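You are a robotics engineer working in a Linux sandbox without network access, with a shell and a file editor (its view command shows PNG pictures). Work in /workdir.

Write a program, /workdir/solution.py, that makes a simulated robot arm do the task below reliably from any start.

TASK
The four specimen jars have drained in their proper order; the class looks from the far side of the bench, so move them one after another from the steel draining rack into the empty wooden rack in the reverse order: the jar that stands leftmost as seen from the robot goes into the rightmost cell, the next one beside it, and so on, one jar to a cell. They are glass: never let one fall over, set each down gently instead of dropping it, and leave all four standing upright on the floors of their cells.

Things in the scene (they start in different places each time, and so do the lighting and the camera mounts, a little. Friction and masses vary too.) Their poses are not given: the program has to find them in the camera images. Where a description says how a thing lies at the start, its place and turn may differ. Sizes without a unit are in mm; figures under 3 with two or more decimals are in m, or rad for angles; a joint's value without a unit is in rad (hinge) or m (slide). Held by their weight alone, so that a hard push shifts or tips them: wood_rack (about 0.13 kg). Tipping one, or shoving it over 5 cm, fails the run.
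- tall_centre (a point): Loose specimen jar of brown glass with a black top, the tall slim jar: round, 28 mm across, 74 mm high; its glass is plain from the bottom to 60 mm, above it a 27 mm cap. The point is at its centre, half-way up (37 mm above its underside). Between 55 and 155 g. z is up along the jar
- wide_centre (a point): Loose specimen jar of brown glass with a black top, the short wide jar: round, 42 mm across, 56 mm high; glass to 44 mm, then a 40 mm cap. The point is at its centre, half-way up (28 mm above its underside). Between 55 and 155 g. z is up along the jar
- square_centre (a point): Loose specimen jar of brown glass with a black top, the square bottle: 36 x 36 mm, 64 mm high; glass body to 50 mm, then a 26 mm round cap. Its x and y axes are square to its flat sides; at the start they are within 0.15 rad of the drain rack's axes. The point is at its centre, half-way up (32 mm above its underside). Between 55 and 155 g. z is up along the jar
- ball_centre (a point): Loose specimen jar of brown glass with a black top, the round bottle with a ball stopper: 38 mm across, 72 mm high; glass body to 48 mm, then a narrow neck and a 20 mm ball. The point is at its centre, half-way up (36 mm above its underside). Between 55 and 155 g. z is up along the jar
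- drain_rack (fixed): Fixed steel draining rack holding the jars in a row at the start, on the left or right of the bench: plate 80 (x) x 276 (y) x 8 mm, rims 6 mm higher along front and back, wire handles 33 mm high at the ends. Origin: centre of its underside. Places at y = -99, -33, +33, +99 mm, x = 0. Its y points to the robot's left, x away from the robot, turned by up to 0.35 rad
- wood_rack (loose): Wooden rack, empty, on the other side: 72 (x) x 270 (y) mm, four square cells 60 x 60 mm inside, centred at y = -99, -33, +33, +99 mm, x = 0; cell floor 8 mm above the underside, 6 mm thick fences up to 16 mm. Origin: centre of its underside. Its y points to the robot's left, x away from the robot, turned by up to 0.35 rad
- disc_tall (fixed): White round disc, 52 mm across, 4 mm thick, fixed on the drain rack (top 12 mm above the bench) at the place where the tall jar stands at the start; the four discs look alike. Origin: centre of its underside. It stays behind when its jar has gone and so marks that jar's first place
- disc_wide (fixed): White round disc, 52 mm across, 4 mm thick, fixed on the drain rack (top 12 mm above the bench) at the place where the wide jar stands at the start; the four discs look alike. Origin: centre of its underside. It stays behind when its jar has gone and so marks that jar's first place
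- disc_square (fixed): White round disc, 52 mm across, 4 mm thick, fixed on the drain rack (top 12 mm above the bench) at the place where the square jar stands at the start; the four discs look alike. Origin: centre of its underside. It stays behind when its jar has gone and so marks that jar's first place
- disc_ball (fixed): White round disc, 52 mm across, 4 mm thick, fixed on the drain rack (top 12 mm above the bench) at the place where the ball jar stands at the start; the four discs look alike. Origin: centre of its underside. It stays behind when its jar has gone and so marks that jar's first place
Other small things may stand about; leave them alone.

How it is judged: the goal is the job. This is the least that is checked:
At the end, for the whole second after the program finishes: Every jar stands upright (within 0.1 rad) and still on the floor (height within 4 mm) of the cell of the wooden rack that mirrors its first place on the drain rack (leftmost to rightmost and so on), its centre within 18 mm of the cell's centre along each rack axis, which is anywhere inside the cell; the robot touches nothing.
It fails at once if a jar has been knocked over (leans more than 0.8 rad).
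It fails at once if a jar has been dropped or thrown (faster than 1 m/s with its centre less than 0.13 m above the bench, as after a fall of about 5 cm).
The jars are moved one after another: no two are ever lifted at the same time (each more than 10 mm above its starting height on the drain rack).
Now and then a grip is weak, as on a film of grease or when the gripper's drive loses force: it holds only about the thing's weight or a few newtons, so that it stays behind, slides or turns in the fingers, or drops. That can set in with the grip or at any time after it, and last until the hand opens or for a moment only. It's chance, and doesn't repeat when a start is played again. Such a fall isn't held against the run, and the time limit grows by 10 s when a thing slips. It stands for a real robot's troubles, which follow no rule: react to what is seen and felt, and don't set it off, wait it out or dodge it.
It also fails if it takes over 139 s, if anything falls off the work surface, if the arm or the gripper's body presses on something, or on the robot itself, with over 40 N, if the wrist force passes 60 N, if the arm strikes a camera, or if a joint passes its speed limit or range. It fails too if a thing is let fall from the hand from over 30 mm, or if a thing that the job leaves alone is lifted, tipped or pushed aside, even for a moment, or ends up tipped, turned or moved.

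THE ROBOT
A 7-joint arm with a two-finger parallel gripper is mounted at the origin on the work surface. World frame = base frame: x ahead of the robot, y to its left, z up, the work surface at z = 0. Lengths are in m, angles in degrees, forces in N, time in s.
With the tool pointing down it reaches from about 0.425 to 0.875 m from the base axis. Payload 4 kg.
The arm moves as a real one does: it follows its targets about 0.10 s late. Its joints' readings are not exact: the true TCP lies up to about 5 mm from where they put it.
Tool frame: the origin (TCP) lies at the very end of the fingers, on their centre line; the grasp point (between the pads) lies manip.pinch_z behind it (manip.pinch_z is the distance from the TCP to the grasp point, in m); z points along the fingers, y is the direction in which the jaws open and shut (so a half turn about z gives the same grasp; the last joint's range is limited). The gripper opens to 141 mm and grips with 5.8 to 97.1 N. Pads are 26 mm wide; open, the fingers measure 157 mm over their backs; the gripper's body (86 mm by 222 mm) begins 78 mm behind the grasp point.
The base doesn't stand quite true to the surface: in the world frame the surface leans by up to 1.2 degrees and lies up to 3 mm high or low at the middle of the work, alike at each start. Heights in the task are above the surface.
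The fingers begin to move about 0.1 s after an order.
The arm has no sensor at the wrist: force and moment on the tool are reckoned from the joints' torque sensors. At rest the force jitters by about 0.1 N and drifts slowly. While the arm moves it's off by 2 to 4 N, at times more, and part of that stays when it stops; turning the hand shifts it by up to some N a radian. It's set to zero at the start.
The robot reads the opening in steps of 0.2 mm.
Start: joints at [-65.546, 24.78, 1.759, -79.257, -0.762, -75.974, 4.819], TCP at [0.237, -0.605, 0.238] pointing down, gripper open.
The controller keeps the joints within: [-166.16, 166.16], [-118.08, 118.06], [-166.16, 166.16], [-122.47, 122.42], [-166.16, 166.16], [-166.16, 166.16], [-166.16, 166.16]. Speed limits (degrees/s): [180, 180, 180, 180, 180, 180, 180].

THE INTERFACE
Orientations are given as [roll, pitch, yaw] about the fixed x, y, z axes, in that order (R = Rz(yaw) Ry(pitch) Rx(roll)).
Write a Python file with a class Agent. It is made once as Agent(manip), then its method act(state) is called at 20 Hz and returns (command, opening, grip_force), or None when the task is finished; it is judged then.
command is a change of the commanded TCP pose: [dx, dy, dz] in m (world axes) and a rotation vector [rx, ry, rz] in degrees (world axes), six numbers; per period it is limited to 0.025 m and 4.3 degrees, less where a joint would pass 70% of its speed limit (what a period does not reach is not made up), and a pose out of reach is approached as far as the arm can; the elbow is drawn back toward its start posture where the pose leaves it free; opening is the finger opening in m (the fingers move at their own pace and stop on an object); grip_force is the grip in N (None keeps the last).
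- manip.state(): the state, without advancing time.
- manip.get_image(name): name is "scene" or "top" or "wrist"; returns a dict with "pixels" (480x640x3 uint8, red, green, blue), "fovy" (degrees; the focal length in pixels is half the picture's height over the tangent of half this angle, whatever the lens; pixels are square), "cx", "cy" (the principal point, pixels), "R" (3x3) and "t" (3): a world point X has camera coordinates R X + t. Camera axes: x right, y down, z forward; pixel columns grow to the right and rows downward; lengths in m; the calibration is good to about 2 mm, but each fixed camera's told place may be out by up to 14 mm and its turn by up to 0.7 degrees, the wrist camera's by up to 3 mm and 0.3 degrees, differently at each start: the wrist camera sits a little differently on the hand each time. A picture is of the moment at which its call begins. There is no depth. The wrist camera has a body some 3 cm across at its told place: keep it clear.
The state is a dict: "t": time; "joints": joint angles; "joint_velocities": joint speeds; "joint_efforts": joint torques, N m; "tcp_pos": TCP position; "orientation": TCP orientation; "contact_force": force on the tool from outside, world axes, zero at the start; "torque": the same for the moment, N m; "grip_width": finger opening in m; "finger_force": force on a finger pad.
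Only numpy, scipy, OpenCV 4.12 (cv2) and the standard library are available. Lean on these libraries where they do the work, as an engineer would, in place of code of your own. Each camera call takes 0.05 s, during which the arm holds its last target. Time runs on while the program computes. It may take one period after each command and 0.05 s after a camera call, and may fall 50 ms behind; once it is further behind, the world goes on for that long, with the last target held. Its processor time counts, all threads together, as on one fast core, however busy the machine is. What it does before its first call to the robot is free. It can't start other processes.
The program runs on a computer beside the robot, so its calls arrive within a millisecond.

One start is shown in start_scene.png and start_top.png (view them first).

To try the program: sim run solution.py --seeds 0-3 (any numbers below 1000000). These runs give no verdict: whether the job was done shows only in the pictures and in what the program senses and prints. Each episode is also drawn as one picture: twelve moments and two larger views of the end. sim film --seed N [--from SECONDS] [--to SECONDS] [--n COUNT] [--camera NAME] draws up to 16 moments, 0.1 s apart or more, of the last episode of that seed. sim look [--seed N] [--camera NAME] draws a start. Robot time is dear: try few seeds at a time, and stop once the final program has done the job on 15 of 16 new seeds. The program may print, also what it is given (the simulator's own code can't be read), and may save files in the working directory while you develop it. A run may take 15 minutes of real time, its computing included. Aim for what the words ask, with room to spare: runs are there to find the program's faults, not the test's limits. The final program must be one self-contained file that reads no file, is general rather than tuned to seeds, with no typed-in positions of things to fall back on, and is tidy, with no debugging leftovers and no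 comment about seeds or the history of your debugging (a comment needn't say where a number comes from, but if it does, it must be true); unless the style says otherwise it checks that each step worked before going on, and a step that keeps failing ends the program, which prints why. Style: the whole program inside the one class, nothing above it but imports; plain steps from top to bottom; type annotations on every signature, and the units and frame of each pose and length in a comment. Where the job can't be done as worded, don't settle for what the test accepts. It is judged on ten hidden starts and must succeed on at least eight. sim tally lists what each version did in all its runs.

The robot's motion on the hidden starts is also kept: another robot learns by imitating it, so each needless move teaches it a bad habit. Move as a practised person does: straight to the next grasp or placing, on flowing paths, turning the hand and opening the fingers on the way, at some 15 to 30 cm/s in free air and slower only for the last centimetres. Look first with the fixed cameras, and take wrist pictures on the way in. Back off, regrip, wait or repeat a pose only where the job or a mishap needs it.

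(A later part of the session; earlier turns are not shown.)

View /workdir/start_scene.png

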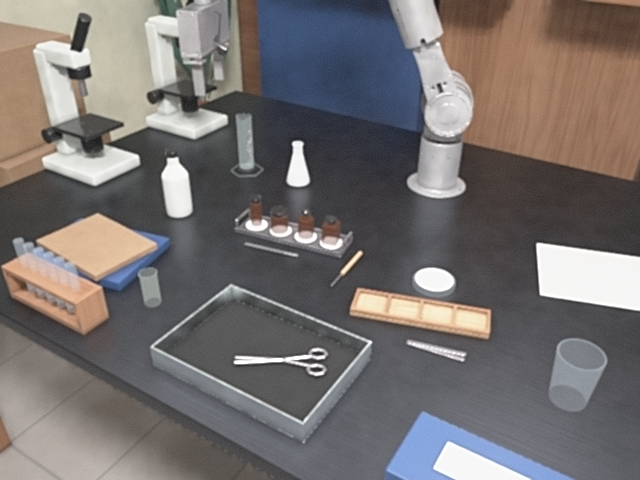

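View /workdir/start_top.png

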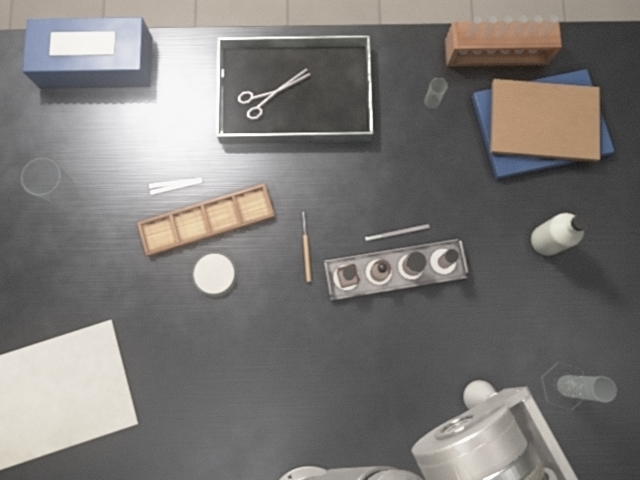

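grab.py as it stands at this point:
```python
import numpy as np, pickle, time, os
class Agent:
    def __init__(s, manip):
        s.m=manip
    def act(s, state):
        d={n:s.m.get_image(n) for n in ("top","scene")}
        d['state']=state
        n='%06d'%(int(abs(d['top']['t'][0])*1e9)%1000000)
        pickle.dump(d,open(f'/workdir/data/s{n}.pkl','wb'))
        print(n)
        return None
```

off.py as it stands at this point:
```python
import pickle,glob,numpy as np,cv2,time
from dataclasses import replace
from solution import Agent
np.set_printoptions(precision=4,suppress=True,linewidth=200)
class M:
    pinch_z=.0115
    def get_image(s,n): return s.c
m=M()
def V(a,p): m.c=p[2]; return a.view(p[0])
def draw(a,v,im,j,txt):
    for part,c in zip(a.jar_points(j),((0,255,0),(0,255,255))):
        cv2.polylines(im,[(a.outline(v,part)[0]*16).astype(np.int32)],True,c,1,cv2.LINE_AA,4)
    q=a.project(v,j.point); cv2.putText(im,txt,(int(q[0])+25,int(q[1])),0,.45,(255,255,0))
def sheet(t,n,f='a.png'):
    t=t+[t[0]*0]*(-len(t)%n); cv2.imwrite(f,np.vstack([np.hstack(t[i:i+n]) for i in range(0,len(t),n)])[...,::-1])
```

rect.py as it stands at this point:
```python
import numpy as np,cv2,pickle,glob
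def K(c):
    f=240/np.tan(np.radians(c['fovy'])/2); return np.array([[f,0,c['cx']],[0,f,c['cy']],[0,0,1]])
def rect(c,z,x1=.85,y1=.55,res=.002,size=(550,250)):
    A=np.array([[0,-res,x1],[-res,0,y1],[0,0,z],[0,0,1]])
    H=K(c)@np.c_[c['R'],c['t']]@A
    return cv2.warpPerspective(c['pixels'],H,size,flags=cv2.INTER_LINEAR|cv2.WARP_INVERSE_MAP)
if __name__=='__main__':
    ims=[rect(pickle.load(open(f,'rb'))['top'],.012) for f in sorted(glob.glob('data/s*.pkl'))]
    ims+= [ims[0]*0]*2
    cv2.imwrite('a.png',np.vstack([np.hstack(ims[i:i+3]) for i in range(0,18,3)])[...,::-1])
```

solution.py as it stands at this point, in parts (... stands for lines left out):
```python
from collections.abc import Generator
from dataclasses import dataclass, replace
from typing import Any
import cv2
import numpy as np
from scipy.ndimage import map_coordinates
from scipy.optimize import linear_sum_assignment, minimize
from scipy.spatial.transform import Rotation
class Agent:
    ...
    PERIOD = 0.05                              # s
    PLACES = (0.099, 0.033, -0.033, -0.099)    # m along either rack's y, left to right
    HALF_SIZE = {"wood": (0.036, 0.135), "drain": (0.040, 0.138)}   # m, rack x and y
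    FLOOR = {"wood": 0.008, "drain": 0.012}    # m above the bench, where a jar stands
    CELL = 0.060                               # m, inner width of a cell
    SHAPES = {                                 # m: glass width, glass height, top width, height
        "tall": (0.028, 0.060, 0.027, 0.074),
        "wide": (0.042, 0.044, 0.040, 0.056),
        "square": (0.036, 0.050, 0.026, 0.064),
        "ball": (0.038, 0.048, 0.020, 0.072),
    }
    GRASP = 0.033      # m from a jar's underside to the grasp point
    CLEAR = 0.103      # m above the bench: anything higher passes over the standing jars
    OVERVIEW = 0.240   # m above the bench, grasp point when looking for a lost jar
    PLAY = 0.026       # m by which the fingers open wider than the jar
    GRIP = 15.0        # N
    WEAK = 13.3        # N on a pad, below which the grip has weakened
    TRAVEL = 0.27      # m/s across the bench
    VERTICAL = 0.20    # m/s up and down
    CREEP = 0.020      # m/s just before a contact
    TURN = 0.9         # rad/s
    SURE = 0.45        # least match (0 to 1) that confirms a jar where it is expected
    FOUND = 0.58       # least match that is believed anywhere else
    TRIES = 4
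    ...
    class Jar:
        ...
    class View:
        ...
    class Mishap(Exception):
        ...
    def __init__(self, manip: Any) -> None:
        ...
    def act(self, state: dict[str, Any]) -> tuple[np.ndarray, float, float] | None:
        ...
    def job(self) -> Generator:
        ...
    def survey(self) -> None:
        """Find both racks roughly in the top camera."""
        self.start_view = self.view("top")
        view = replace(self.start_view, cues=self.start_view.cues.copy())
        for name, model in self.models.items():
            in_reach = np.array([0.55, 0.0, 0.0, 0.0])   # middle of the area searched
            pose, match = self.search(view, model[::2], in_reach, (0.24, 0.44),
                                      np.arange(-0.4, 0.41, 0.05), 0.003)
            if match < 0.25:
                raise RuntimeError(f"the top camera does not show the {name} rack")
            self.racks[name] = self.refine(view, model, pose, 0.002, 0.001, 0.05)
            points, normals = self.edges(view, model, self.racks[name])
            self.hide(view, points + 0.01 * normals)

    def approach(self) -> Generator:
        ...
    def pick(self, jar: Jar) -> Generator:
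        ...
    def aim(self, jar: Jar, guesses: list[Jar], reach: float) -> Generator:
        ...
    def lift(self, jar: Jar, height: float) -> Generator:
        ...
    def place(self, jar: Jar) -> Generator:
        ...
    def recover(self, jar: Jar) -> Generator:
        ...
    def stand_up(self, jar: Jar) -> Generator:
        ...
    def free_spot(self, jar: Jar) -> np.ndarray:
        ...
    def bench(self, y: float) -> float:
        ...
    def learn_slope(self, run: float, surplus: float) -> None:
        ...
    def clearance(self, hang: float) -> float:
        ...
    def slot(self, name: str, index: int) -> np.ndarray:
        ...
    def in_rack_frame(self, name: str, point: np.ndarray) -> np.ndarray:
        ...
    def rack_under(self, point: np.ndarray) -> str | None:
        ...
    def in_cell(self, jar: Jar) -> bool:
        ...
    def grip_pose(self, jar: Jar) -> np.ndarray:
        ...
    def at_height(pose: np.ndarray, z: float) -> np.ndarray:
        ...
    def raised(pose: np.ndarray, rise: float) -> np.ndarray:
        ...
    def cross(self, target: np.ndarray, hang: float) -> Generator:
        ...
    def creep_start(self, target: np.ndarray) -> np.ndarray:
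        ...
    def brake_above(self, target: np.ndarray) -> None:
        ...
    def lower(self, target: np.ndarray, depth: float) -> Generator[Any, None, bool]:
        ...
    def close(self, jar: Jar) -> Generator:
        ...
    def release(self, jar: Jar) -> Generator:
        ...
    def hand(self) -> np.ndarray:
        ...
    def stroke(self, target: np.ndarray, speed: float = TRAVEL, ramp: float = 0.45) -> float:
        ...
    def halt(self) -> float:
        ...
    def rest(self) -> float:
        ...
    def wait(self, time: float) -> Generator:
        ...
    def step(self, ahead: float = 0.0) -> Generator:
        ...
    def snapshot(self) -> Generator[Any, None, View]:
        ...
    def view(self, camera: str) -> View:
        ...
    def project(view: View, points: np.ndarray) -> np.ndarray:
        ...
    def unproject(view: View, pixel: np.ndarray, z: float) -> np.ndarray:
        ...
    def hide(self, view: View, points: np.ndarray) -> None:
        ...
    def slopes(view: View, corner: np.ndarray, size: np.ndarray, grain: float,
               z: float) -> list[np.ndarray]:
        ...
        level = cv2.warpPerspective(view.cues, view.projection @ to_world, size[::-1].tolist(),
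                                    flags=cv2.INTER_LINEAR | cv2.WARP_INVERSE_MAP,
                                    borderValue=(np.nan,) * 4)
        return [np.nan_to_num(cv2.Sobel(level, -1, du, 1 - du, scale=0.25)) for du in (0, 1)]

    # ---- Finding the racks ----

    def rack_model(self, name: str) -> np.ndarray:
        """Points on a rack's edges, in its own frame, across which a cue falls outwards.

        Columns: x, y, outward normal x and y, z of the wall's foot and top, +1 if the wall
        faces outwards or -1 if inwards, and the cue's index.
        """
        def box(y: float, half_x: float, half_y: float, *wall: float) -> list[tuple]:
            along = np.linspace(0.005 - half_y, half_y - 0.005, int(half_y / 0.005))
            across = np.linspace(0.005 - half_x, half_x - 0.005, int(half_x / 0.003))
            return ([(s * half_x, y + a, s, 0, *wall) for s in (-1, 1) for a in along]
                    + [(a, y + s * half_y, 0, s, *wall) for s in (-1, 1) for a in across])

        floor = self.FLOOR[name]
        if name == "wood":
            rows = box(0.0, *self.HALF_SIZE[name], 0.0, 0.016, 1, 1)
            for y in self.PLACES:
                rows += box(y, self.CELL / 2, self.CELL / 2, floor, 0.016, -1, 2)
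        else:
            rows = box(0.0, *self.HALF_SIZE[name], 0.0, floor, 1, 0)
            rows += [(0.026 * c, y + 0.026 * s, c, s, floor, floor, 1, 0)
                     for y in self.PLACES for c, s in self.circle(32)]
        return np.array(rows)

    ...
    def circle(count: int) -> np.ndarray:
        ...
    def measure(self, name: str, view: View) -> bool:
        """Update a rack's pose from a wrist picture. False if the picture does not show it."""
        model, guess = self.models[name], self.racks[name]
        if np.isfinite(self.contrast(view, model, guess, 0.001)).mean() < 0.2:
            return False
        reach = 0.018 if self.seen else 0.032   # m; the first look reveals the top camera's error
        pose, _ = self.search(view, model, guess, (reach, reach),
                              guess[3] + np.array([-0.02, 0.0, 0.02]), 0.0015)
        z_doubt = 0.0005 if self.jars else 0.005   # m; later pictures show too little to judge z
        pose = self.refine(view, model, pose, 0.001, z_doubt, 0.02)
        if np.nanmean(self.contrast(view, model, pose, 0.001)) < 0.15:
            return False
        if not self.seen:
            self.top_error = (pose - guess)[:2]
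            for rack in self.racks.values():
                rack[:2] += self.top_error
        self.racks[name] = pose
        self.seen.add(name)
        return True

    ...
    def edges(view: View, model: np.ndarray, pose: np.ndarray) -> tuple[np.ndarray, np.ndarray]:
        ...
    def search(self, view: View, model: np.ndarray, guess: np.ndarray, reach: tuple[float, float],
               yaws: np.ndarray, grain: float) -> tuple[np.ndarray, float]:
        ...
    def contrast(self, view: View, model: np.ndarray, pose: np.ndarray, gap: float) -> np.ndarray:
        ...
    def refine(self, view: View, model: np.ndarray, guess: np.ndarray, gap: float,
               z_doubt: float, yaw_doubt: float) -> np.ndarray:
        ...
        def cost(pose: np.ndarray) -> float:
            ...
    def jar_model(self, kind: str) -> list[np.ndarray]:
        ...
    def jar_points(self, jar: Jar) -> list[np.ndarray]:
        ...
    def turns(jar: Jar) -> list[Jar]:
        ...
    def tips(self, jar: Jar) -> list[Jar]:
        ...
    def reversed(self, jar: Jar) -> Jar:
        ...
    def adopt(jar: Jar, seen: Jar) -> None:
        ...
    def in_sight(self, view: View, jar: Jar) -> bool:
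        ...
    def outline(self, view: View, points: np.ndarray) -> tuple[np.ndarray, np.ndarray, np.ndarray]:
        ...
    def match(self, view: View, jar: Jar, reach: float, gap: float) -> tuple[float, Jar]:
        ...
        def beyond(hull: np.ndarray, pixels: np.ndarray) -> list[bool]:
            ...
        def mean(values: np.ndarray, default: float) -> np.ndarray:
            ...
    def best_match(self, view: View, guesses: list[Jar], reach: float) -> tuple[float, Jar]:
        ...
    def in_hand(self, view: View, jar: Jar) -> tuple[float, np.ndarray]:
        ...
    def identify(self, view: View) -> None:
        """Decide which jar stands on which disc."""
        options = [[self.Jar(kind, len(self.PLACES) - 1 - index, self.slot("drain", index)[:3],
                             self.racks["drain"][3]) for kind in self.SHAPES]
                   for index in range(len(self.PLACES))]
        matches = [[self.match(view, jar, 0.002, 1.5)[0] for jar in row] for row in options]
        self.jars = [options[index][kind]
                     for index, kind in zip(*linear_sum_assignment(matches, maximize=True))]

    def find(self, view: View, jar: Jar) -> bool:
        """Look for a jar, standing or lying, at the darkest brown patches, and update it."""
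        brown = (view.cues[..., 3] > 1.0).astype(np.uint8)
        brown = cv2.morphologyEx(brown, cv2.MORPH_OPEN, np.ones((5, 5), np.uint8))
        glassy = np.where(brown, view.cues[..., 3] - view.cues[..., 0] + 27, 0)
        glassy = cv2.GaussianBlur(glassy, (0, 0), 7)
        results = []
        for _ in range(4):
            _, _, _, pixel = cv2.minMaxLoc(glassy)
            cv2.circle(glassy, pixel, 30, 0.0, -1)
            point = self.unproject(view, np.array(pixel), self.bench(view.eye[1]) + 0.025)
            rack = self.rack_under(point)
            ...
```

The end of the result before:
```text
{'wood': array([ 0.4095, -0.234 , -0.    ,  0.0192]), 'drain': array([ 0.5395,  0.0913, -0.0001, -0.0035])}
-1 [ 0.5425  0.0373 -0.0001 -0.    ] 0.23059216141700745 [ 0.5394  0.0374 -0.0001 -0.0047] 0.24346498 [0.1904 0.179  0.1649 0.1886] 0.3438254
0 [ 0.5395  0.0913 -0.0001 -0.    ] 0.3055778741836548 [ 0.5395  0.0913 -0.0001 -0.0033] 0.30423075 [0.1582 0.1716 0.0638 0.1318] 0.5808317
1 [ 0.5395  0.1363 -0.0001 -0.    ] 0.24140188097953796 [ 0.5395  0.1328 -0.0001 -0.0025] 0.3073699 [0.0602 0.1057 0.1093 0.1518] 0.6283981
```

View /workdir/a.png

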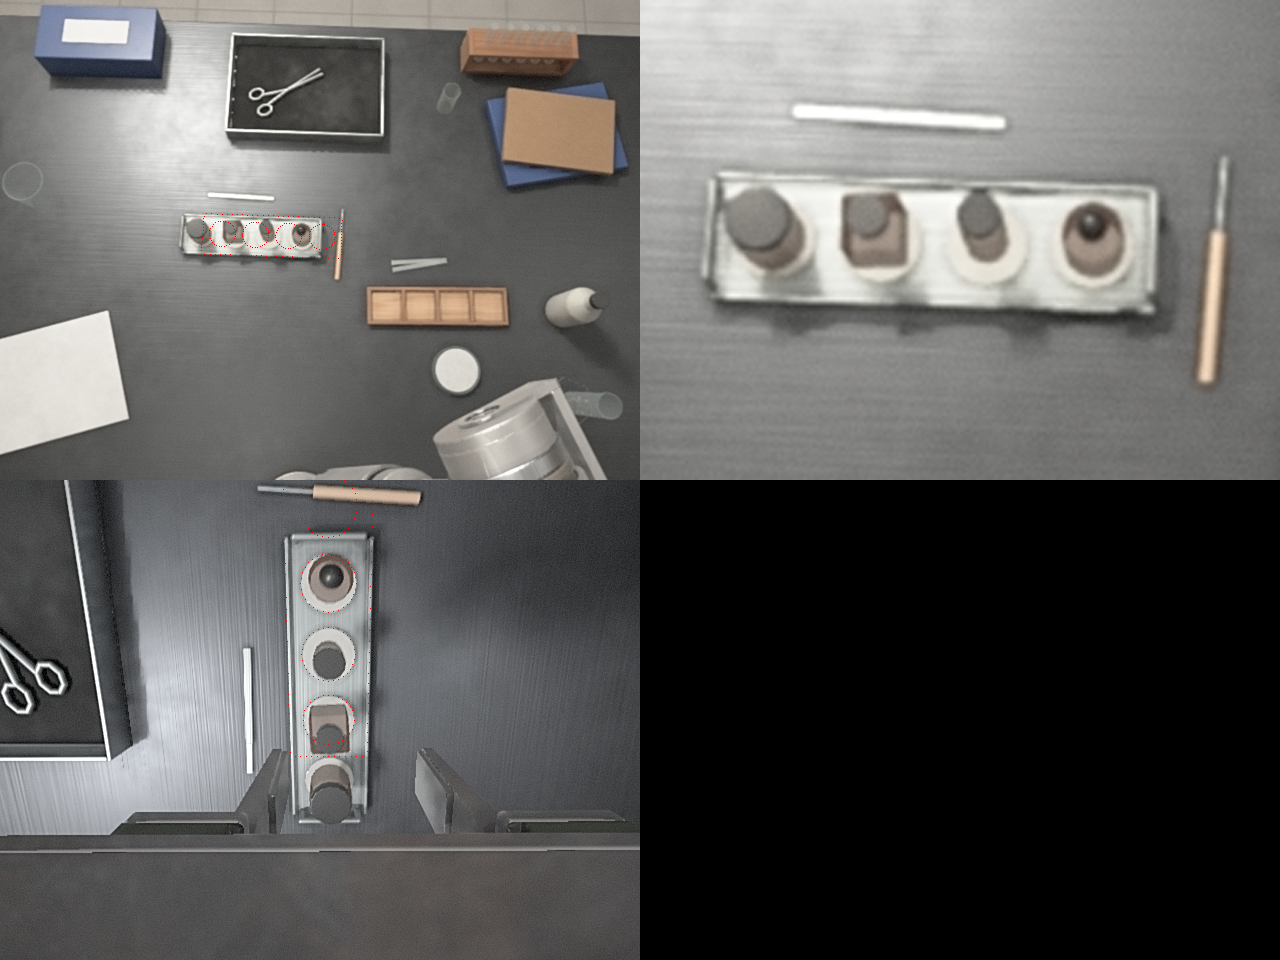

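```bash
cd /workdir && sim run grab.py --seeds 200-219 | grep -c ran; cat > t12.py <<'E'
from off import *
import sys
def tops():
    d={}
    for f in sorted(glob.glob('data/s*.pkl')): d[f[6:12]]=pickle.load(open(f,'rb'))['top']
    for f in sorted(glob.glob('ex/*.pkl')): d[f[3:9]]=pickle.load(open(f,'rb'))[1][0][2]
    return d
a=Agent(m)
def jars(r,z,n): return np.array([(r*c,y+r*s,c,s,z,z,1,3) for y in a.PLACES for c,s in a.circle(n)])
base=a.rack_model('drain')[:,:]; base=base[base[:,7]==0]
box=base[:-128]
variants={'old':base,'+j17':np.vstack([base,jars(.017,.035,32)]),'+j19':np.vstack([base,jars(.019,.03,32)]),'box+j18':np.vstack([box,jars(.018,.03,24)]),'box':box}
t=[]
for k,c in tops().items():
    m.c=c; v=a.view('top'); R=np.array([.55,0,0,0]); Y=np.arange(-.4,.41,.05)
    w,mw=a.search(v,a.models['wood'][::2],R,(.24,.44),Y,.003)
    def rival(model,p):
        d=np.array([-np.sin(p[3]),np.cos(p[3]),0,0])
        return max(a.search(v,model,p+s*.06*d,(.035,.035),p[3]+np.array([-.05,0,.05]),.003)[1] for s in (-1,1))
    out='%s wood %.2f/%.2f'%(k,mw,rival(a.models['wood'][::2],w))
    w=a.refine(v,a.models['wood'],w,.002,.001,.05); P,N=a.edges(v,a.models['wood'],w); a.hide(v,P+.01*N)
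    for n,mod in variants.items():
        p,mm=a.search(v,mod[::2],R,(.24,.44),Y,.003); out+=' | %s %.2f/%.2f %4.0f %4.0f'%(n,mm,rival(mod[::2],p),p[0]*1e3,p[1]*1e3)
    print(out,flush=True)
E
python3 t12.py 2>&1 | grep -v Warn
```

```text
20
020282 wood 0.52/0.36 | old 0.49/0.40  547  264 | +j17 0.38/0.31  547  261 | +j19 0.39/0.32  547  264 | box+j18 0.46/0.33  550  267 | box 0.79/0.54  550  267
021752 wood 0.37/0.24 | old 0.51/0.40  574 -159 | +j17 0.38/0.30  574 -159 | +j19 0.40/0.33  574 -159 | box+j18 0.43/0.34  577 -156 | box 0.77/0.63  577 -153
060388 wood 0.41/0.29 | old 0.51/0.35  433  261 | +j17 0.35/0.23  433  261 | +j19 0.35/0.25  433  261 | box+j18 0.40/0.31  433  258 | box 0.77/0.61  433  258
083934 wood 0.69/0.52 | old 0.48/0.38  568  267 | +j17 0.33/0.27  568  267 | +j19 0.34/0.26  568  267 | box+j18 0.39/0.31  568  267 | box 0.75/0.57  568  267
090376 wood 0.43/0.30 | old 0.54/0.41  499  195 | +j17 0.39/0.29  499  195 | +j19 0.40/0.32  499  198 | box+j18 0.43/0.32  499  198 | box 0.78/0.56  499  201
171703 wood 0.49/0.36 | old 0.46/0.41  481 -321 | +j17 0.32/0.28  481 -321 | +j19 0.32/0.28  481 -321 | box+j18 0.42/0.31  478 -333 | box 0.78/0.60  478 -333
179861 wood 0.63/0.45 | old 0.52/0.40  559   87 | +j17 0.37/0.28  559   87 | +j19 0.38/0.29  559   87 | box+j18 0.38/0.30  562   93 | box 0.68/0.55  562   87
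188368 wood 0.37/0.24 | old 0.57/0.43  529  165 | +j17 0.40/0.32  529  165 | +j19 0.41/0.32  529  165 | box+j18 0.41/0.31  529  168 | box 0.70/0.53  529  168
210453 wood 0.58/0.43 | old 0.59/0.44  613  231 | +j17 0.41/0.30  613  231 | +j19 0.42/0.31  613  231 | box+j18 0.41/0.27  613  231 | box 0.75/0.58  613  231
227882 wood 0.70/0.48 | old 0.51/0.43  574  225 | +j17 0.36/0.31  571  225 | +j19 0.37/0.31  571  225 | box+j18 0.43/0.31  574  228 | box 0.78/0.58  574  228
332947 wood 0.56/0.41 | old 0.41/0.33  448 -114 | +j17 0.30/0.26  448 -114 | +j19 0.32/0.28  448 -114 | box+j18 0.42/0.31  448 -120 | box 0.71/0.58  448 -120
341691 wood 0.68/0.50 | old 0.53/0.43  565  327 | +j17 0.40/0.31  565  327 | +j19 0.42/0.34  565  327 | box+j18 0.43/0.31  568  327 | box 0.76/0.55  568  330
350687 wood 0.59/0.44 | old 0.37/0.33  568  216 | +j17 0.27/0.22  568  216 | +j19 0.27/0.23  568  216 | box+j18 0.34/0.26  568  213 | box 0.65/0.54  571  219
354159 wood 0.62/0.47 | old 0.47/0.42  496 -186 | +j17 0.36/0.30  496 -186 | +j19 0.37/0.31  496 -186 | box+j18 0.35/0.29  499 -186 | box 0.57/0.51  499 -186
368681 wood 0.55/0.41 | old 0.47/0.36  469  117 | +j17 0.34/0.25  469  117 | +j19 0.35/0.27  469  117 | box+j18 0.45/0.27  469  114 | box 0.85/0.57  469  114
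407317 wood 0.76/0.56 | old 0.60/0.43  529  249 | +j17 0.45/0.33  529  249 | +j19 0.47/0.36  529  249 | box+j18 0.51/0.35  529  252 | box 0.83/0.60  532  252
413443 wood 0.76/0.53 | old 0.39/0.29  502  225 | +j17 0.29/0.24  502  225 | +j19 0.31/0.25  502  225 | box+j18 0.45/0.30  502  228 | box 0.79/0.57  502  228
420386 wood 0.72/0.53 | old 0.51/0.41  547  213 | +j17 0.37/0.30  547  213 | +j19 0.38/0.31  547  216 | box+j18 0.39/0.32  547  213 | box 0.68/0.56  550  213
429159 wood 0.77/0.55 | old 0.51/0.38  556  174 | +j17 0.36/0.27  556  174 | +j19 0.37/0.28  556  174 | box+j18 0.40/0.27  559  177 | box 0.74/0.52  559  177
482676 wood 0.65/0.46 | old 0.50/0.44  421  255 | +j17 0.39/0.31  421  255 | +j19 0.39/0.32  421  255 | box+j18 0.40/0.32  424  258 | box 0.65/0.54  424  258
504397 wood 0.51/0.36 | old 0.42/0.30  511 -288 | +j17 0.30/0.20  511 -288 | +j19 0.31/0.21  511 -288 | box+j18 0.40/0.28  511 -288 | box 0.75/0.59  511 -288
537145 wood 0.56/0.42 | old 0.58/0.40  529 -183 | +j17 0.38/0.27  529 -183 | +j19 0.39/0.27  529 -183 | box+j18 0.37/0.29  532 -180 | box 0.74/0.61  532 -180
570252 wood 0.50/0.37 | old 0.57/0.44  499  204 | +j17 0.40/0.31  499  204 | +j19 0.41/0.32  499  204 | box+j18 0.42/0.28  502  207 | box 0.75/0.57  502  207
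646202 wood 0.62/0.44 | old 0.32/0.29  550 -171 | +j17 0.24/0.18  550 -171 | +j19 0.25/0.19  550 -171 | box+j18 0.41/0.30  550 -171 | box 0.74/0.55  550 -171
646278 wood 0.65/0.46 | old 0.56/0.41  433 -168 | +j17 0.38/0.29  433 -168 | +j19 0.39/0.30  433 -168 | box+j18 0.39/0.28  433 -177 | box 0.73/0.57  433 -177
648798 wood 0.66/0.49 | old 0.38/0.29  535 -123 | +j17 0.27/0.19  535 -123 | +j19 0.29/0.19  535 -123 | box+j18 0.41/0.26  535 -123 | box 0.76/0.52  535 -120
729009 wood 0.47/0.35 | old 0.49/0.33  409 -297 | +j17 0.33/0.24  409 -297 | +j19 0.33/0.26  409 -297 | box+j18 0.41/0.29  409 -306 | box 0.80/0.57  409 -294
750676 wood 0.71/0.50 | old 0.54/0.38  571  270 | +j17 0.39/0.27  571  270 | +j19 0.40/0.29  571  270 | box+j18 0.41/0.28  571  273 | box 0.71/0.51  571  273
755500 wood 0.47/0.36 | old 0.60/0.50  490 -213 | +j17 0.43/0.35  490 -213 | +j19 0.43/0.35  490 -213 | box+j18 0.41/0.34  490 -210 | box 0.74/0.61  490 -210
829999 wood 0.44/0.31 | old 0.35/0.33  469   90 | +j17 0.25/0.23  460  129 | +j19 0.26/0.23  457  132 | box+j18 0.36/0.31  457  132 | box 0.68/0.68  460  126
836295 wood 0.56/0.38 | old 0.39/0.28  565  222 | +j17 0.28/0.20  565  222 | +j19 0.28/0.21  565  222 | box+j18 0.39/0.29  565  222 | box 0.74/0.60  565  222
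839594 wood 0.46/0.32 | old 0.43/0.32  535  222 | +j17 0.31/0.25  535  222 | +j19 0.32/0.25  535  222 | box+j18 0.42/0.30  535  222 | box 0.76/0.55  535  222
869943 wood 0.58/0.40 | old 0.52/0.42  562  150 | +j17 0.38/0.30  559  147 | +j19 0.39/0.31  562  150 | box+j18 0.39/0.30  562  147 | box 0.69/0.59  562  147
884778 wood 0.58/0.42 | old 0.53/0.44  559 -324 | +j17 0.37/0.30  559 -324 | +j19 0.37/0.31  559 -324 | box+j18 0.42/0.30  562 -324 | box 0.77/0.60  562 -324
941721 wood 0.68/0.51 | old 0.55/0.36  442  138 | +j17 0.39/0.25  442  138 | +j19 0.40/0.27  442  138 | box+j18 0.43/0.30  445  138 | box 0.79/0.60  445  135
997283 wood 0.63/0.48 | old 0.46/0.33  517 -147 | +j17 0.33/0.25  517 -147 | +j19 0.35/0.26  517 -147 | box+j18 0.42/0.30  520 -153 | box 0.73/0.57  520 -153
116191 wood 0.54/0.37 | old 0.43/0.34  490 -117 | +j17 0.32/0.25  490 -117 | +j19 0.33/0.25  490 -117 | box+j18 0.40/0.27  493 -117 | box 0.72/0.56  493 -126
259474 wood 0.70/0.48 | old 0.51/0.39  607  204 | +j17 0.36/0.26  607  204 | +j19 0.37/0.28  607  204 | box+j18 0.40/0.30  607  207 | box 0.70/0.58  607  207
509557 wood 0.41/0.28 | old 0.32/0.30  541   90 | +j17 0.22/0.20  541  132 | +j19 0.22/0.20  541  132 | box+j18 0.36/0.27  541  132 | box 0.66/0.58  541  129
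667358 wood 0.63/0.49 | old 0.50/0.37  574  171 | +j17 0.34/0.25  574  171 | +j19 0.34/0.25  574  171 | box+j18 0.42/0.26  574  174 | box 0.83/0.54  574  174
708898 wood 0.69/0.52 | old 0.48/0.36  565 -135 | +j17 0.33/0.25  565 -135 | +j19 0.34/0.25  565 -135 | box+j18 0.39/0.28  568 -144 | box 0.77/0.58  568 -144
749418 wood 0.66/0.47 | old 0.53/0.38  427 -264 | +j17 0.36/0.26  427 -264 | +j19 0.38/0.27  427 -264 | box+j18 0.43/0.31  427 -261 | box 0.82/0.66  430 -261
960767 wood 0.55/0.41 | old 0.27/0.26  619  177 | +j17 0.21/0.16  619  177 | +j19 0.21/0.16  616  177 | box+j18 0.35/0.22  619  177 | box 0.66/0.46  616  177
```

```bash
cd /workdir && python3 - <<'E'
s=open('t12.py').read()
a=s.index("variants=");b=s.index("t=[]")
s=s[:a]+'''def dark(r,z,n): return np.array([(r*c,y+r*s,-c,-s,z,z,1,0) for y in a.PLACES for c,s in a.circle(n)])
variants={'b+j':np.vstack([box,jars(.018,.03,24)]),'b+j20':np.vstack([box,jars(.020,.02,24)]),'b+d':np.vstack([box,dark(.018,.03,24)]),'b+d+j':np.vstack([box,dark(.018,.03,24),jars(.019,.025,24)]),'b+d+j+disc':np.vstack([base,dark(.018,.03,24),jars(.019,.025,24)])}
'''+s[b:]
s=s.replace("'%s wood %.2f/%.2f'%(k,mw,rival(a.models['wood'][::2],w))","k")
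s=s.replace("p,mm=a.search(v,mod[::2],R,(.24,.44),Y,.003); out+=' | %s %.2f/%.2f %4.0f %4.0f'%(n,mm,rival(mod[::2],p),p[0]*1e3,p[1]*1e3)","p,mm=a.search(v,mod[::2],R,(.24,.44),Y,.003); r=rival(mod[::2],p); S.setdefault(n,[]).append((mm,r/mm)); out+=' | %.2f/%.2f %4.0f %4.0f'%(mm,r,p[0]*1e3,p[1]*1e3)")
s=s.replace("t=[]","S={}")+"\nfor n,x in S.items(): x=np.array(x); print(n,x[:,0].min(),np.sort(x[:,1])[-5:],x[:,1].mean())\n"
open('t13.py','w').write(s)
E
python3 t13.py 2>&1 | grep -v Warn
```

```text
020282 | 0.46/0.33  550  267 | 0.49/0.33  550  267 | 0.50/0.37  550  264 | 0.40/0.31  550  264 | 0.39/0.31  547  264
021752 | 0.43/0.34  577 -156 | 0.44/0.33  577 -156 | 0.53/0.41  580 -165 | 0.41/0.32  580 -165 | 0.41/0.32  574 -159
060388 | 0.40/0.31  433  258 | 0.41/0.29  433  261 | 0.58/0.44  436  270 | 0.41/0.31  436  270 | 0.36/0.28  433  261
083934 | 0.39/0.31  568  267 | 0.41/0.29  568  273 | 0.51/0.39  568  267 | 0.37/0.28  568  267 | 0.36/0.29  568  267
090376 | 0.43/0.32  499  198 | 0.44/0.32  499  201 | 0.57/0.44  502  207 | 0.42/0.33  499  198 | 0.41/0.33  499  198
171703 | 0.42/0.31  478 -333 | 0.41/0.31  478 -333 | 0.54/0.41  478 -333 | 0.39/0.30  478 -333 | 0.34/0.30  478 -321
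179861 | 0.38/0.30  562   93 | 0.40/0.32  562   87 | 0.49/0.35  562   93 | 0.38/0.28  562   93 | 0.40/0.32  559   90
188368 | 0.41/0.31  529  168 | 0.42/0.31  529  168 | 0.51/0.38  529  168 | 0.40/0.31  529  168 | 0.41/0.33  526  165
210453 | 0.41/0.27  613  231 | 0.42/0.28  613  231 | 0.51/0.39  613  234 | 0.38/0.28  613  234 | 0.41/0.32  613  231
227882 | 0.43/0.31  574  228 | 0.43/0.30  574  228 | 0.56/0.45  574  231 | 0.41/0.31  574  231 | 0.39/0.33  571  225
332947 | 0.42/0.31  448 -120 | 0.43/0.33  448 -117 | 0.58/0.44  448 -117 | 0.44/0.35  448 -117 | 0.36/0.31  448 -117
341691 | 0.43/0.31  568  327 | 0.47/0.34  568  330 | 0.48/0.37  565  327 | 0.40/0.32  565  327 | 0.42/0.34  565  327
350687 | 0.34/0.26  568  213 | 0.35/0.27  571  219 | 0.50/0.40  574  225 | 0.36/0.29  574  225 | 0.30/0.24  568  216
354159 | 0.35/0.29  499 -186 | 0.38/0.30  499 -189 | 0.46/0.39  502 -198 | 0.37/0.31  499 -192 | 0.37/0.32  496 -186
368681 | 0.45/0.27  469  114 | 0.45/0.27  469  114 | 0.61/0.43  469  117 | 0.45/0.31  469  117 | 0.40/0.30  469  117
407317 | 0.51/0.35  529  252 | 0.53/0.36  532  252 | 0.58/0.44  529  252 | 0.48/0.34  529  252 | 0.46/0.35  529  249
413443 | 0.45/0.30  502  228 | 0.46/0.29  502  228 | 0.58/0.48  502  228 | 0.44/0.34  502  228 | 0.34/0.27  502  225
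420386 | 0.39/0.32  547  213 | 0.40/0.32  550  222 | 0.52/0.42  553  225 | 0.39/0.33  553  225 | 0.40/0.32  547  216
429159 | 0.40/0.27  559  177 | 0.45/0.28  559  177 | 0.50/0.40  559  177 | 0.39/0.30  559  177 | 0.38/0.31  556  174
482676 | 0.40/0.32  424  258 | 0.44/0.34  424  258 | 0.52/0.44  427  270 | 0.39/0.34  427  264 | 0.39/0.32  421  255
504397 | 0.40/0.28  511 -288 | 0.42/0.28  511 -288 | 0.50/0.40  511 -303 | 0.37/0.29  511 -288 | 0.32/0.23  508 -288
537145 | 0.37/0.29  532 -180 | 0.37/0.27  532 -183 | 0.50/0.36  529 -186 | 0.36/0.25  529 -186 | 0.40/0.29  529 -183
570252 | 0.42/0.28  502  207 | 0.45/0.28  502  207 | 0.53/0.40  499  207 | 0.40/0.29  499  207 | 0.41/0.32  499  204
646202 | 0.41/0.30  550 -171 | 0.41/0.31  550 -171 | 0.55/0.40  550 -171 | 0.41/0.31  550 -171 | 0.30/0.23  550 -171
646278 | 0.39/0.28  433 -177 | 0.40/0.28  433 -174 | 0.59/0.44  433 -177 | 0.42/0.32  433 -177 | 0.41/0.33  433 -168
648798 | 0.41/0.26  535 -123 | 0.42/0.26  535 -123 | 0.53/0.37  535 -123 | 0.40/0.27  535 -123 | 0.31/0.22  535 -123
729009 | 0.41/0.29  409 -306 | 0.43/0.30  409 -306 | 0.58/0.44  409 -309 | 0.41/0.32  409 -306 | 0.37/0.29  406 -297
750676 | 0.41/0.28  571  273 | 0.43/0.29  571  273 | 0.50/0.33  571  273 | 0.38/0.26  571  273 | 0.40/0.29  571  270
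755500 | 0.41/0.34  490 -210 | 0.42/0.35  493 -219 | 0.55/0.45  493 -222 | 0.41/0.34  493 -222 | 0.42/0.36  490 -213
829999 | 0.36/0.31  457  132 | 0.38/0.32  457  132 | 0.58/0.41  457  132 | 0.42/0.31  457  132 | 0.33/0.24  457  132
836295 | 0.39/0.29  565  222 | 0.41/0.29  565  222 | 0.57/0.44  565  231 | 0.42/0.31  565  228 | 0.32/0.25  565  225
839594 | 0.42/0.30  535  222 | 0.41/0.30  535  222 | 0.55/0.45  538  234 | 0.41/0.35  538  234 | 0.34/0.28  535  225
869943 | 0.39/0.30  562  147 | 0.40/0.28  562  150 | 0.50/0.40  562  150 | 0.39/0.31  562  150 | 0.40/0.33  562  150
884778 | 0.42/0.30  562 -324 | 0.42/0.30  562 -324 | 0.54/0.42  562 -339 | 0.38/0.31  562 -339 | 0.38/0.33  559 -327
941721 | 0.43/0.30  445  138 | 0.44/0.31  445  138 | 0.63/0.43  445  141 | 0.47/0.32  445  141 | 0.43/0.30  442  138
997283 | 0.42/0.30  520 -153 | 0.44/0.32  520 -153 | 0.56/0.43  520 -153 | 0.43/0.32  520 -153 | 0.36/0.28  517 -147
116191 | 0.40/0.27  493 -117 | 0.40/0.27  493 -117 | 0.57/0.52  493 -126 | 0.43/0.37  493 -120 | 0.37/0.32  493 -120
259474 | 0.40/0.30  607  207 | 0.39/0.30  607  207 | 0.52/0.39  607  207 | 0.39/0.29  607  207 | 0.38/0.28  607  204
509557 | 0.36/0.27  541  132 | 0.36/0.27  541  135 | 0.53/0.39  541  132 | 0.39/0.29  541  135 | 0.29/0.22  541  132
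667358 | 0.42/0.26  574  174 | 0.43/0.27  574  174 | 0.55/0.39  574  174 | 0.39/0.27  574  174 | 0.35/0.27  574  174
708898 | 0.39/0.28  568 -144 | 0.40/0.28  568 -144 | 0.53/0.40  568 -141 | 0.38/0.28  568 -141 | 0.37/0.29  565 -135
749418 | 0.43/0.31  427 -261 | 0.43/0.32  430 -264 | 0.62/0.50  430 -276 | 0.45/0.36  430 -276 | 0.40/0.30  427 -264
960767 | 0.35/0.22  619  177 | 0.36/0.24  616  177 | 0.48/0.33  616  177 | 0.35/0.25  616  177 | 0.24/0.18  616  177
b+j 0.33875563740730286 [0.7887 0.827  0.8361 0.8382 0.8617] 0.7277161288546163
b+j20 0.35378026962280273 [0.7882 0.8018 0.8046 0.8312 0.8359] 0.7144765746138984
b+d 0.46025970578193665 [0.8189 0.8303 0.838  0.8433 0.9065] 0.763674612115879
b+d+j 0.34793946146965027 [0.8365 0.8458 0.8502 0.8691 0.8731] 0.7657428008216631
b+d+j+disc 0.2439991980791092 [0.8576 0.8658 0.8689 0.8725 0.8891] 0.7911948277699632
```

```bash
cd /workdir && cat > t14.py <<'E'
from off import *
for f in sorted(glob.glob('ex/*.pkl')):
    log,pics=pickle.load(open(f,'rb')); a=Agent(m)
    i=2 if pics[1][3]['wood'][1]<pics[1][3]['drain'][1] else 1
    a.racks=pics[i+1][3]; v=V(a,pics[i]); a.PLACES=(.165,.099,.033,-.033,-.099,-.165); t0=time.process_time()
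    M_=np.array([[a.match(v,a.Jar(k,0,a.slot('drain',n)[:3],a.racks['drain'][3]),.002,1.5)[0] for k in a.SHAPES] for n in range(6)])
    dt=time.process_time()-t0
    from scipy.optimize import linear_sum_assignment as L
    r=[M_[s:s+4][L(M_[s:s+4],maximize=True)] for s in range(3)]
    print(f[3:9],M_.max(1).round(2),r[1].round(2),[round(x.sum(),2) for x in r],'%.3f'%dt)
E
python3 t14.py 2>&1 | grep -v Warn
```

```text
021752 [0.22 0.85 0.93 0.83 0.83 0.1 ] [0.85 0.93 0.82 0.83] [np.float64(2.76), np.float64(3.43), np.float64(2.68)] 0.018
116191 [0.01 0.91 0.92 0.95 0.83 0.02] [0.91 0.92 0.95 0.83] [np.float64(2.78), np.float64(3.61), np.float64(2.71)] 0.017
259474 [0.01 0.79 0.91 0.94 0.95 0.01] [0.79 0.91 0.94 0.95] [np.float64(2.65), np.float64(3.59), np.float64(2.81)] 0.017
332947 [0.01 0.91 0.84 0.95 0.9  0.1 ] [0.91 0.84 0.95 0.9 ] [np.float64(2.7), np.float64(3.6), np.float64(2.8)] 0.017
354159 [0.05 0.75 0.95 0.88 0.64 0.1 ] [0.75 0.95 0.88 0.64] [np.float64(2.58), np.float64(3.21), np.float64(2.56)] 0.018
482676 [0.01 0.86 0.84 0.89 0.85 0.01] [0.86 0.84 0.89 0.85] [np.float64(2.6), np.float64(3.44), np.float64(2.6)] 0.017
509557 [0.79 0.82 0.91 0.94 0.07 0.1 ] [0.82 0.91 0.94 0.01] [np.float64(3.45), np.float64(2.68), np.float64(1.97)] 0.017
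570252 [0.01 0.68 0.89 0.92 0.95 0.01] [0.68 0.89 0.92 0.95] [np.float64(2.49), np.float64(3.44), np.float64(2.77)] 0.017
667358 [0.01 0.82 0.86 0.95 0.87 0.01] [0.82 0.86 0.95 0.87] [np.float64(2.64), np.float64(3.5), np.float64(2.69)] 0.018
708898 [0.02 0.62 0.92 0.95 0.95 0.12] [0.62 0.92 0.95 0.95] [np.float64(2.51), np.float64(3.44), np.float64(2.92)] 0.017
749418 [0.01 0.85 0.93 0.93 0.64 0.1 ] [0.85 0.93 0.93 0.64] [np.float64(2.71), np.float64(3.35), np.float64(2.6)] 0.016
960767 [0.01 0.91 0.93 0.95 0.92 0.1 ] [0.91 0.93 0.95 0.92] [np.float64(2.79), np.float64(3.71), np.float64(2.9)] 0.017
```

```bash
cd /workdir && python3 - <<'E'
s=open('solution.py').read()
def rep(a,b):
    global s
    assert s.count(a)==1,(s.count(a),a)
    s=s.replace(a,b)
rep('''        for name, model in self.models.items():
            in_reach = np.array([0.55, 0.0, 0.0, 0.0])   # middle of the area searched
            pose, match = self.search(view, model[::2], in_reach, (0.24, 0.44),
                                      np.arange(-0.4, 0.41, 0.05), 0.003)
            if match < 0.25:
                raise RuntimeError(f"the top camera does not show the {name} rack")
''','''        for name, model in self.models.items():
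            in_reach = np.array([0.55, 0.0, 0.0, 0.0])   # middle of the area searched
            pose, match = self.search(view, self.rack_model(name, loaded=True)[::2], in_reach,
                                      (0.24, 0.44), np.arange(-0.4, 0.41, 0.05), 0.003)
            if match < 0.2:
                raise RuntimeError(f"the top camera does not show the {name} rack")
            pose, _ = self.search(view, model, pose, (0.012, 0.015),
                                  pose[3] + np.array([-0.025, 0.0, 0.025]), 0.003)
''')
rep("def rack_model(self, name: str) -> np.ndarray:","def rack_model(self, name: str, loaded: bool = False) -> np.ndarray:")
rep('''        faces outwards or -1 if inwards, and the cue's index.
''','''        faces outwards or -1 if inwards, and the cue's index. A loaded drain rack is known by
        its brown jars in place of its discs, which glare on the steel can hide from afar.
''')
rep('''            rows += [(0.026 * c, y + 0.026 * s, c, s, floor, floor, 1, 0)
                     for y in self.PLACES for c, s in self.circle(32)]
''','''            radius, z, cue, count = (0.020, 0.020, 3, 24) if loaded else (0.026, floor, 0, 32)
            rows += [(radius * c, y + radius * s, c, s, z, z, 1, cue)
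                     for y in self.PLACES for c, s in self.circle(count)]
''')
rep("reach = 0.018 if self.seen else 0.032   # m; the first look reveals the top camera's error",
    "reach = 0.018 if name in self.seen else 0.032   # m; the top camera's estimate is rough")
a=s.index('        """Decide which jar stands on which disc."""'); b=s.index("    def find(")
s=s[:a]+'''        """Decide which jar stands on which disc.

        The discs look alike, so the rack is also tried one place further left and right.
        """
        fitted, results = self.racks["drain"], []
        pitch = self.slot("drain", 0) - self.slot("drain", 1)
        for shift in (-1, 0, 1):
            rack = self.racks["drain"] = fitted + shift * np.r_[pitch[:2], 0.0, 0.0]
            options = [[self.Jar(kind, 3 - index, self.slot("drain", index)[:3], rack[3])
                        for kind in self.SHAPES] for index in range(4)]
            matches = np.array([[self.match(view, jar, 0.002, 1.5)[0] for jar in row]
                                for row in options])
            places, kinds = linear_sum_assignment(matches, maximize=True)
            jars = [options[index][kind] for index, kind in zip(places, kinds)]
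            results.append((matches[places, kinds].mean(), rack, jars))
        match, self.racks["drain"], self.jars = max(results, key=lambda result: result[0])
        if match < self.SURE:
            raise RuntimeError("the wrist camera does not show the four jars on the drain rack")

'''+s[b:]
open('solution.py','w').write(s)
E
awk 'length>100' solution.py
cat > t15.py <<'E'
from off import *
for f in sorted(glob.glob('ex/*.pkl')):
    log,pics=pickle.load(open(f,'rb')); a=Agent(m); m.c=pics[0][2]; t0=time.process_time(); a.survey(); dt=time.process_time()-t0
    top={k:v.copy() for k,v in a.racks.items()}
    i=2 if top['wood'][1]<top['drain'][1] else 1
    if i==2: a.measure('wood',V(a,pics[1]))
    t0=time.process_time();v=V(a,pics[i]);  a.measure('drain',v); a.identify(v); d2=time.process_time()-t0
    fin=pics[-1][3]
    print(f[3:9],'wrist-top drain',((a.racks['drain']-top['drain'])*1e3).round(0),'wood',((fin['wood']-top['wood'])*1e3).round(0),'vs run',((a.racks['drain']-fin['drain'])*1e3).round(0),[j.kind for j in a.jars],'%.2f %.3f'%(dt,d2))
t=[]
for f in sorted(glob.glob('data/s*.pkl')):
    c=pickle.load(open(f,'rb'))['top']; a=Agent(m); m.c=c; a.survey(); v=a.view('top')
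    im=cv2.resize(c['pixels'],None,fx=1.6,fy=1.6,interpolation=cv2.INTER_CUBIC)
    for q in a.project(v,a.edges(v,a.models['drain'],a.racks['drain'])[0]): cv2.circle(im,(int(q[0]*1.6+.8),int(q[1]*1.6+.8)),0,(255,0,0),1)
    q=a.project(v,a.racks['drain'][:3])*1.6; t.append(cv2.getRectSubPix(im,(290,150),tuple(q.tolist())))
sheet(t,5)
E
python3 t15.py 2>&1 | grep -v Warn
```

View /workdir/a.png

```text
021752 wrist-top drain [-12.  -6.   8.  10.] wood [-11.  -3.   1.  72.] vs run [0. 0. 0. 0.] ['wide', 'ball', 'square', 'tall'] 0.09 0.056
116191 wrist-top drain [ 3. 11.  3.  2.] wood [ 5. 11. -3.  1.] vs run [ 0.  0. -0.  0.] ['ball', 'wide', 'tall', 'square'] 0.10 0.051
259474 wrist-top drain [-0. 15.  1. 13.] wood [ 3. 15.  8. 13.] vs run [ 0.  0. -0.  0.] ['wide', 'tall', 'square', 'ball'] 0.08 0.051
332947 wrist-top drain [  3. -11.   4.  12.] wood [ 1. -8.  4. 13.] vs run [-0. -0.  0.  0.] ['ball', 'square', 'wide', 'tall'] 0.08 0.050
354159 wrist-top drain [ 15. -18.   8.  10.] wood [ 13.  -7.  -0. -26.] vs run [ 0. -0.  0.  0.] ['square', 'ball', 'tall', 'wide'] 0.08 0.052
482676 wrist-top drain [18.  7. -4.  1.] wood [15.  3.  8. -2.] vs run [-0.  0. -0. -0.] ['wide', 'square', 'tall', 'ball'] 0.09 0.054
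509557 wrist-top drain [-17. -14.   1.  19.] wood [-13. -20.   8.  20.] vs run [-1. 66. -0.  1.] ['wide', 'square', 'tall', 'ball'] 0.08 0.052
570252 wrist-top drain [12.  2. -5. 19.] wood [ 16.  -3.   2. -15.] vs run [ 0. -0. -0. -0.] ['tall', 'wide', 'square', 'ball'] 0.09 0.055
667358 wrist-top drain [21.  4. -1.  0.] wood [16.  0.  6.  7.] vs run [ 0. -0. -0.  0.] ['ball', 'tall', 'wide', 'square'] 0.08 0.053
708898 wrist-top drain [ 5.  6.  4. 16.] wood [ 3.  7. -5. 11.] vs run [0. 0. 0. 0.] ['square', 'tall', 'wide', 'ball'] 0.09 0.053
749418 wrist-top drain [ 15. -22.   8.   3.] wood [ 17. -17.  -2.   5.] vs run [ 0. -0. -0.  0.] ['tall', 'wide', 'ball', 'square'] 0.09 0.060
960767 wrist-top drain [-15. -11.   1.  13.] wood [-13.  -7.   8.  10.] vs run [ 0. -0.  0.  0.] ['ball', 'wide', 'square', 'tall'] 0.09 0.052
```

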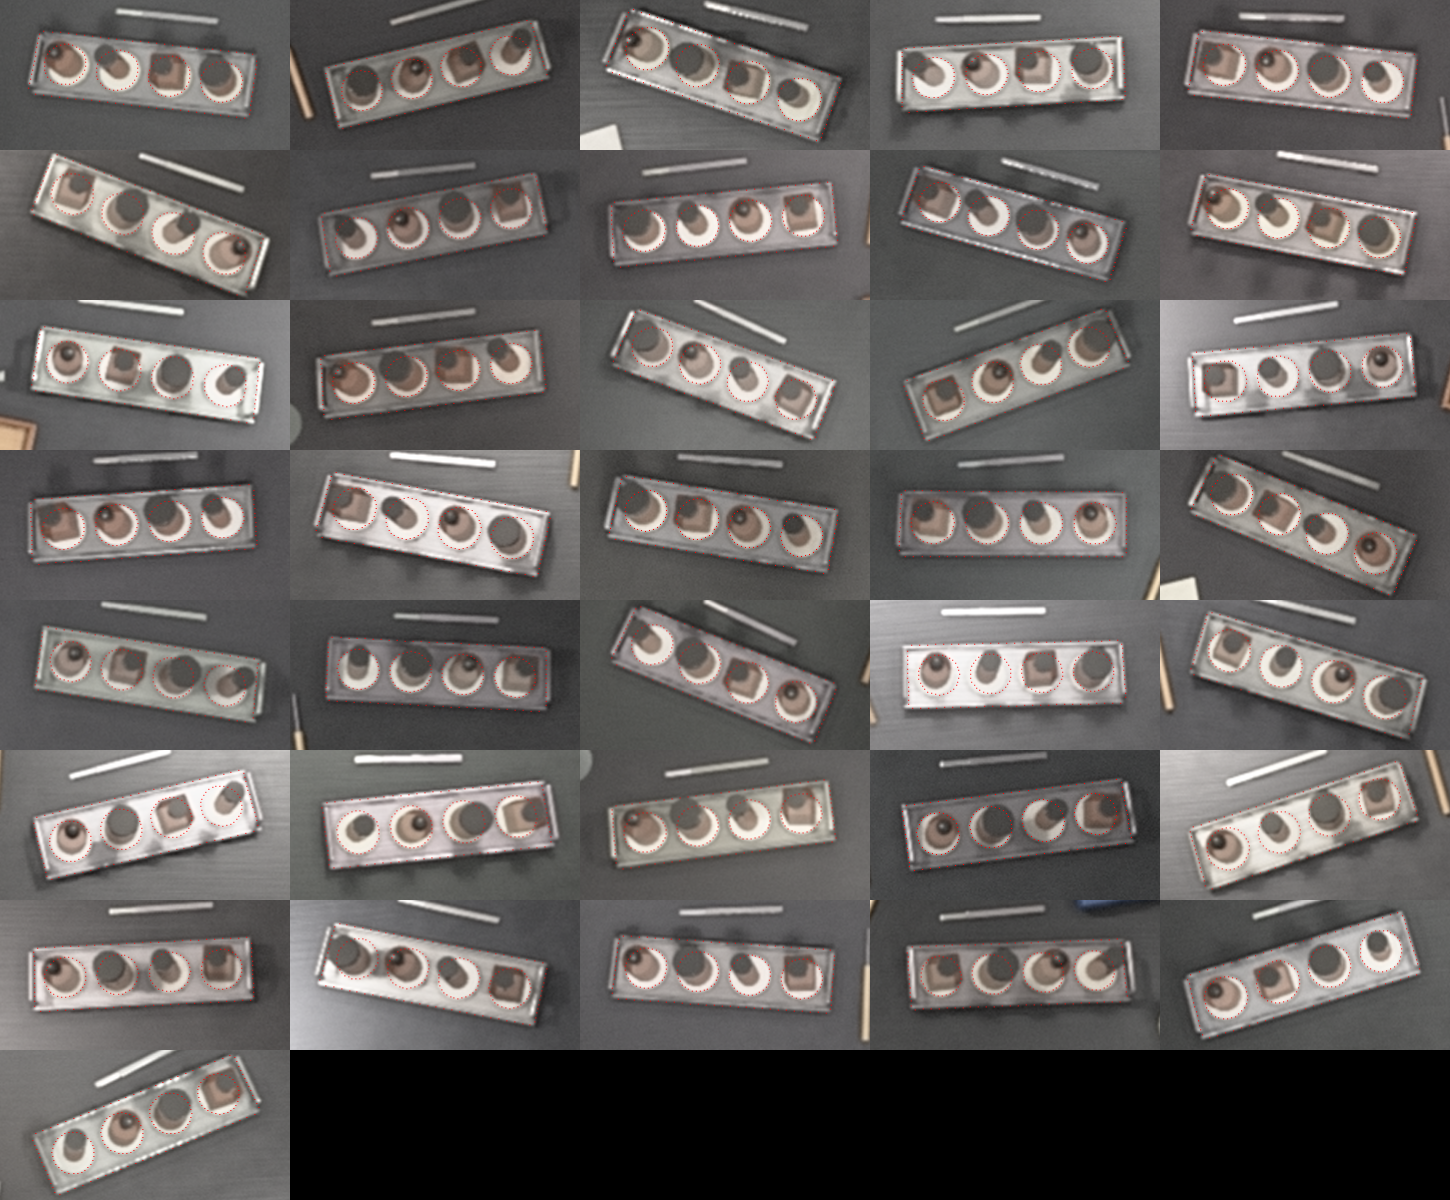

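```bash
cd /workdir && python3 - <<'E'
s=open('solution.py').read()
def rep(a,b):
    global s
    assert s.count(a)==1,(s.count(a),a)
    s=s.replace(a,b)
rep("for shift in (-1, 0, 1):","for shift in (0, -1, 1):")
rep("""            results.append((matches[places, kinds].mean(), rack, jars))
""","""            results.append((matches[places, kinds].mean(), rack, jars))
            if matches[places, kinds].min() > self.FOUND:
                break
""")
rep("The discs look alike, so the rack is also tried one place further left and right.","The discs look alike, so if a jar is missing the rack is tried one place to either side.")
open('solution.py','w').write(s)
E
cat > t16.py <<'E'
from off import *
for f in sorted(glob.glob('ex/*.pkl')):
    log,pics=pickle.load(open(f,'rb'))
    for i,p in enumerate(pics[:-3]):
        if p[0]=='wrist' and p[1]['finger_force']>3 and np.abs(pics[i+1][3]['wood']-p[3]['wood']).max()>2e-4:
            out=[]
            for off in (0,.012,-.012):
                a=Agent(m); a.racks={k:v.copy() for k,v in p[3].items()}; a.racks['wood'][1]+=off; a.seen={'drain'}; a.jars=[0]; t0=time.process_time()
                a.measure('wood',V(a,p)); out.append(((a.racks['wood']-pics[i+1][3]['wood'])*1e3).round(1)[:2])
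            print(f[3:9],*out,'%.3f'%(time.process_time()-t0)); break
E
python3 t16.py 2>&1 | grep -v Warn; awk 'length>100' solution.py;  sim run solution.py --seeds 105; sim run solution.py --seeds 110-113
```

```text
021752 [0. 0.] [0. 0.] [0. 0.] 0.024
116191 [0. 0.] [0. 0.] [0. 0.] 0.025
259474 [0. 0.] [0. 0.] [0. 0.] 0.023
332947 [-0.2  0.6] [-0.2  0.6] [1.1 0.3] 0.028
354159 [0. 0.] [0. 0.] [0.2 1.9] 0.021
482676 [-0.2  0.2] [-0.2  0.2] [-0.2  0.2] 0.020
570252 [0. 0.] [0. 0.] [-1.   0.5] 0.022
667358 [0. 0.] [0. 0.] [0. 0.] 0.021
708898 [0. 0.] [0. 0.] [0. 0.] 0.021
749418 [0. 0.] [-2.3  0.8] [0. 0.] 0.025
960767 [0. 0.] [-0.9  0.2] [0. 0.] 0.021
seed 105: ran (32.65 s, 0.05 s of it while the program computed)
  peaks (forces smoothed over 0.04 s; joint_speed as a share of its limit): {'wrist_N': 18.0, 'joint_speed': 0.28}
  printed:
    All four jars stand in their cells.
seed 105 drawn, picture: /workdir/pics/film_78_105.png
1 run
seed 110: ran (35.97 s, 0.07 s of it while the program computed)
  peaks (forces smoothed over 0.04 s; joint_speed as a share of its limit): {'wrist_N': 9.72, 'joint_speed': 0.3}
  printed:
    All four jars stand in their cells.
seed 111: ran (35.93 s, 0.07 s of it while the program computed)
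  peaks (forces smoothed over 0.04 s; joint_speed as a share of its limit): {'wrist_N': 14.49, 'joint_speed': 0.27}
  printed:
    15.3 s, ball jar: weak grip, gripping again
    All four jars stand in their cells.
seed 112: ran (33.37 s, 0.07 s of it while the program computed)
  peaks (forces smoothed over 0.04 s; joint_speed as a share of its limit): {'wrist_N': 19.13, 'joint_speed': 0.33}
  printed:
    All four jars stand in their cells.
seed 113: ran (31.12 s, 0.07 s of it while the program computed)
  peaks (forces smoothed over 0.04 s; joint_speed as a share of its limit): {'wrist_N': 14.96, 'joint_speed': 0.27}
  printed:
    All four jars stand in their cells.
seed 110 drawn, picture: /workdir/pics/film_82_110.png
seed 111 drawn, picture: /workdir/pics/film_82_111.png
seed 112 drawn, picture: /workdir/pics/film_82_112.png
seed 113 drawn, picture: /workdir/pics/film_82_113.png
4 run
```

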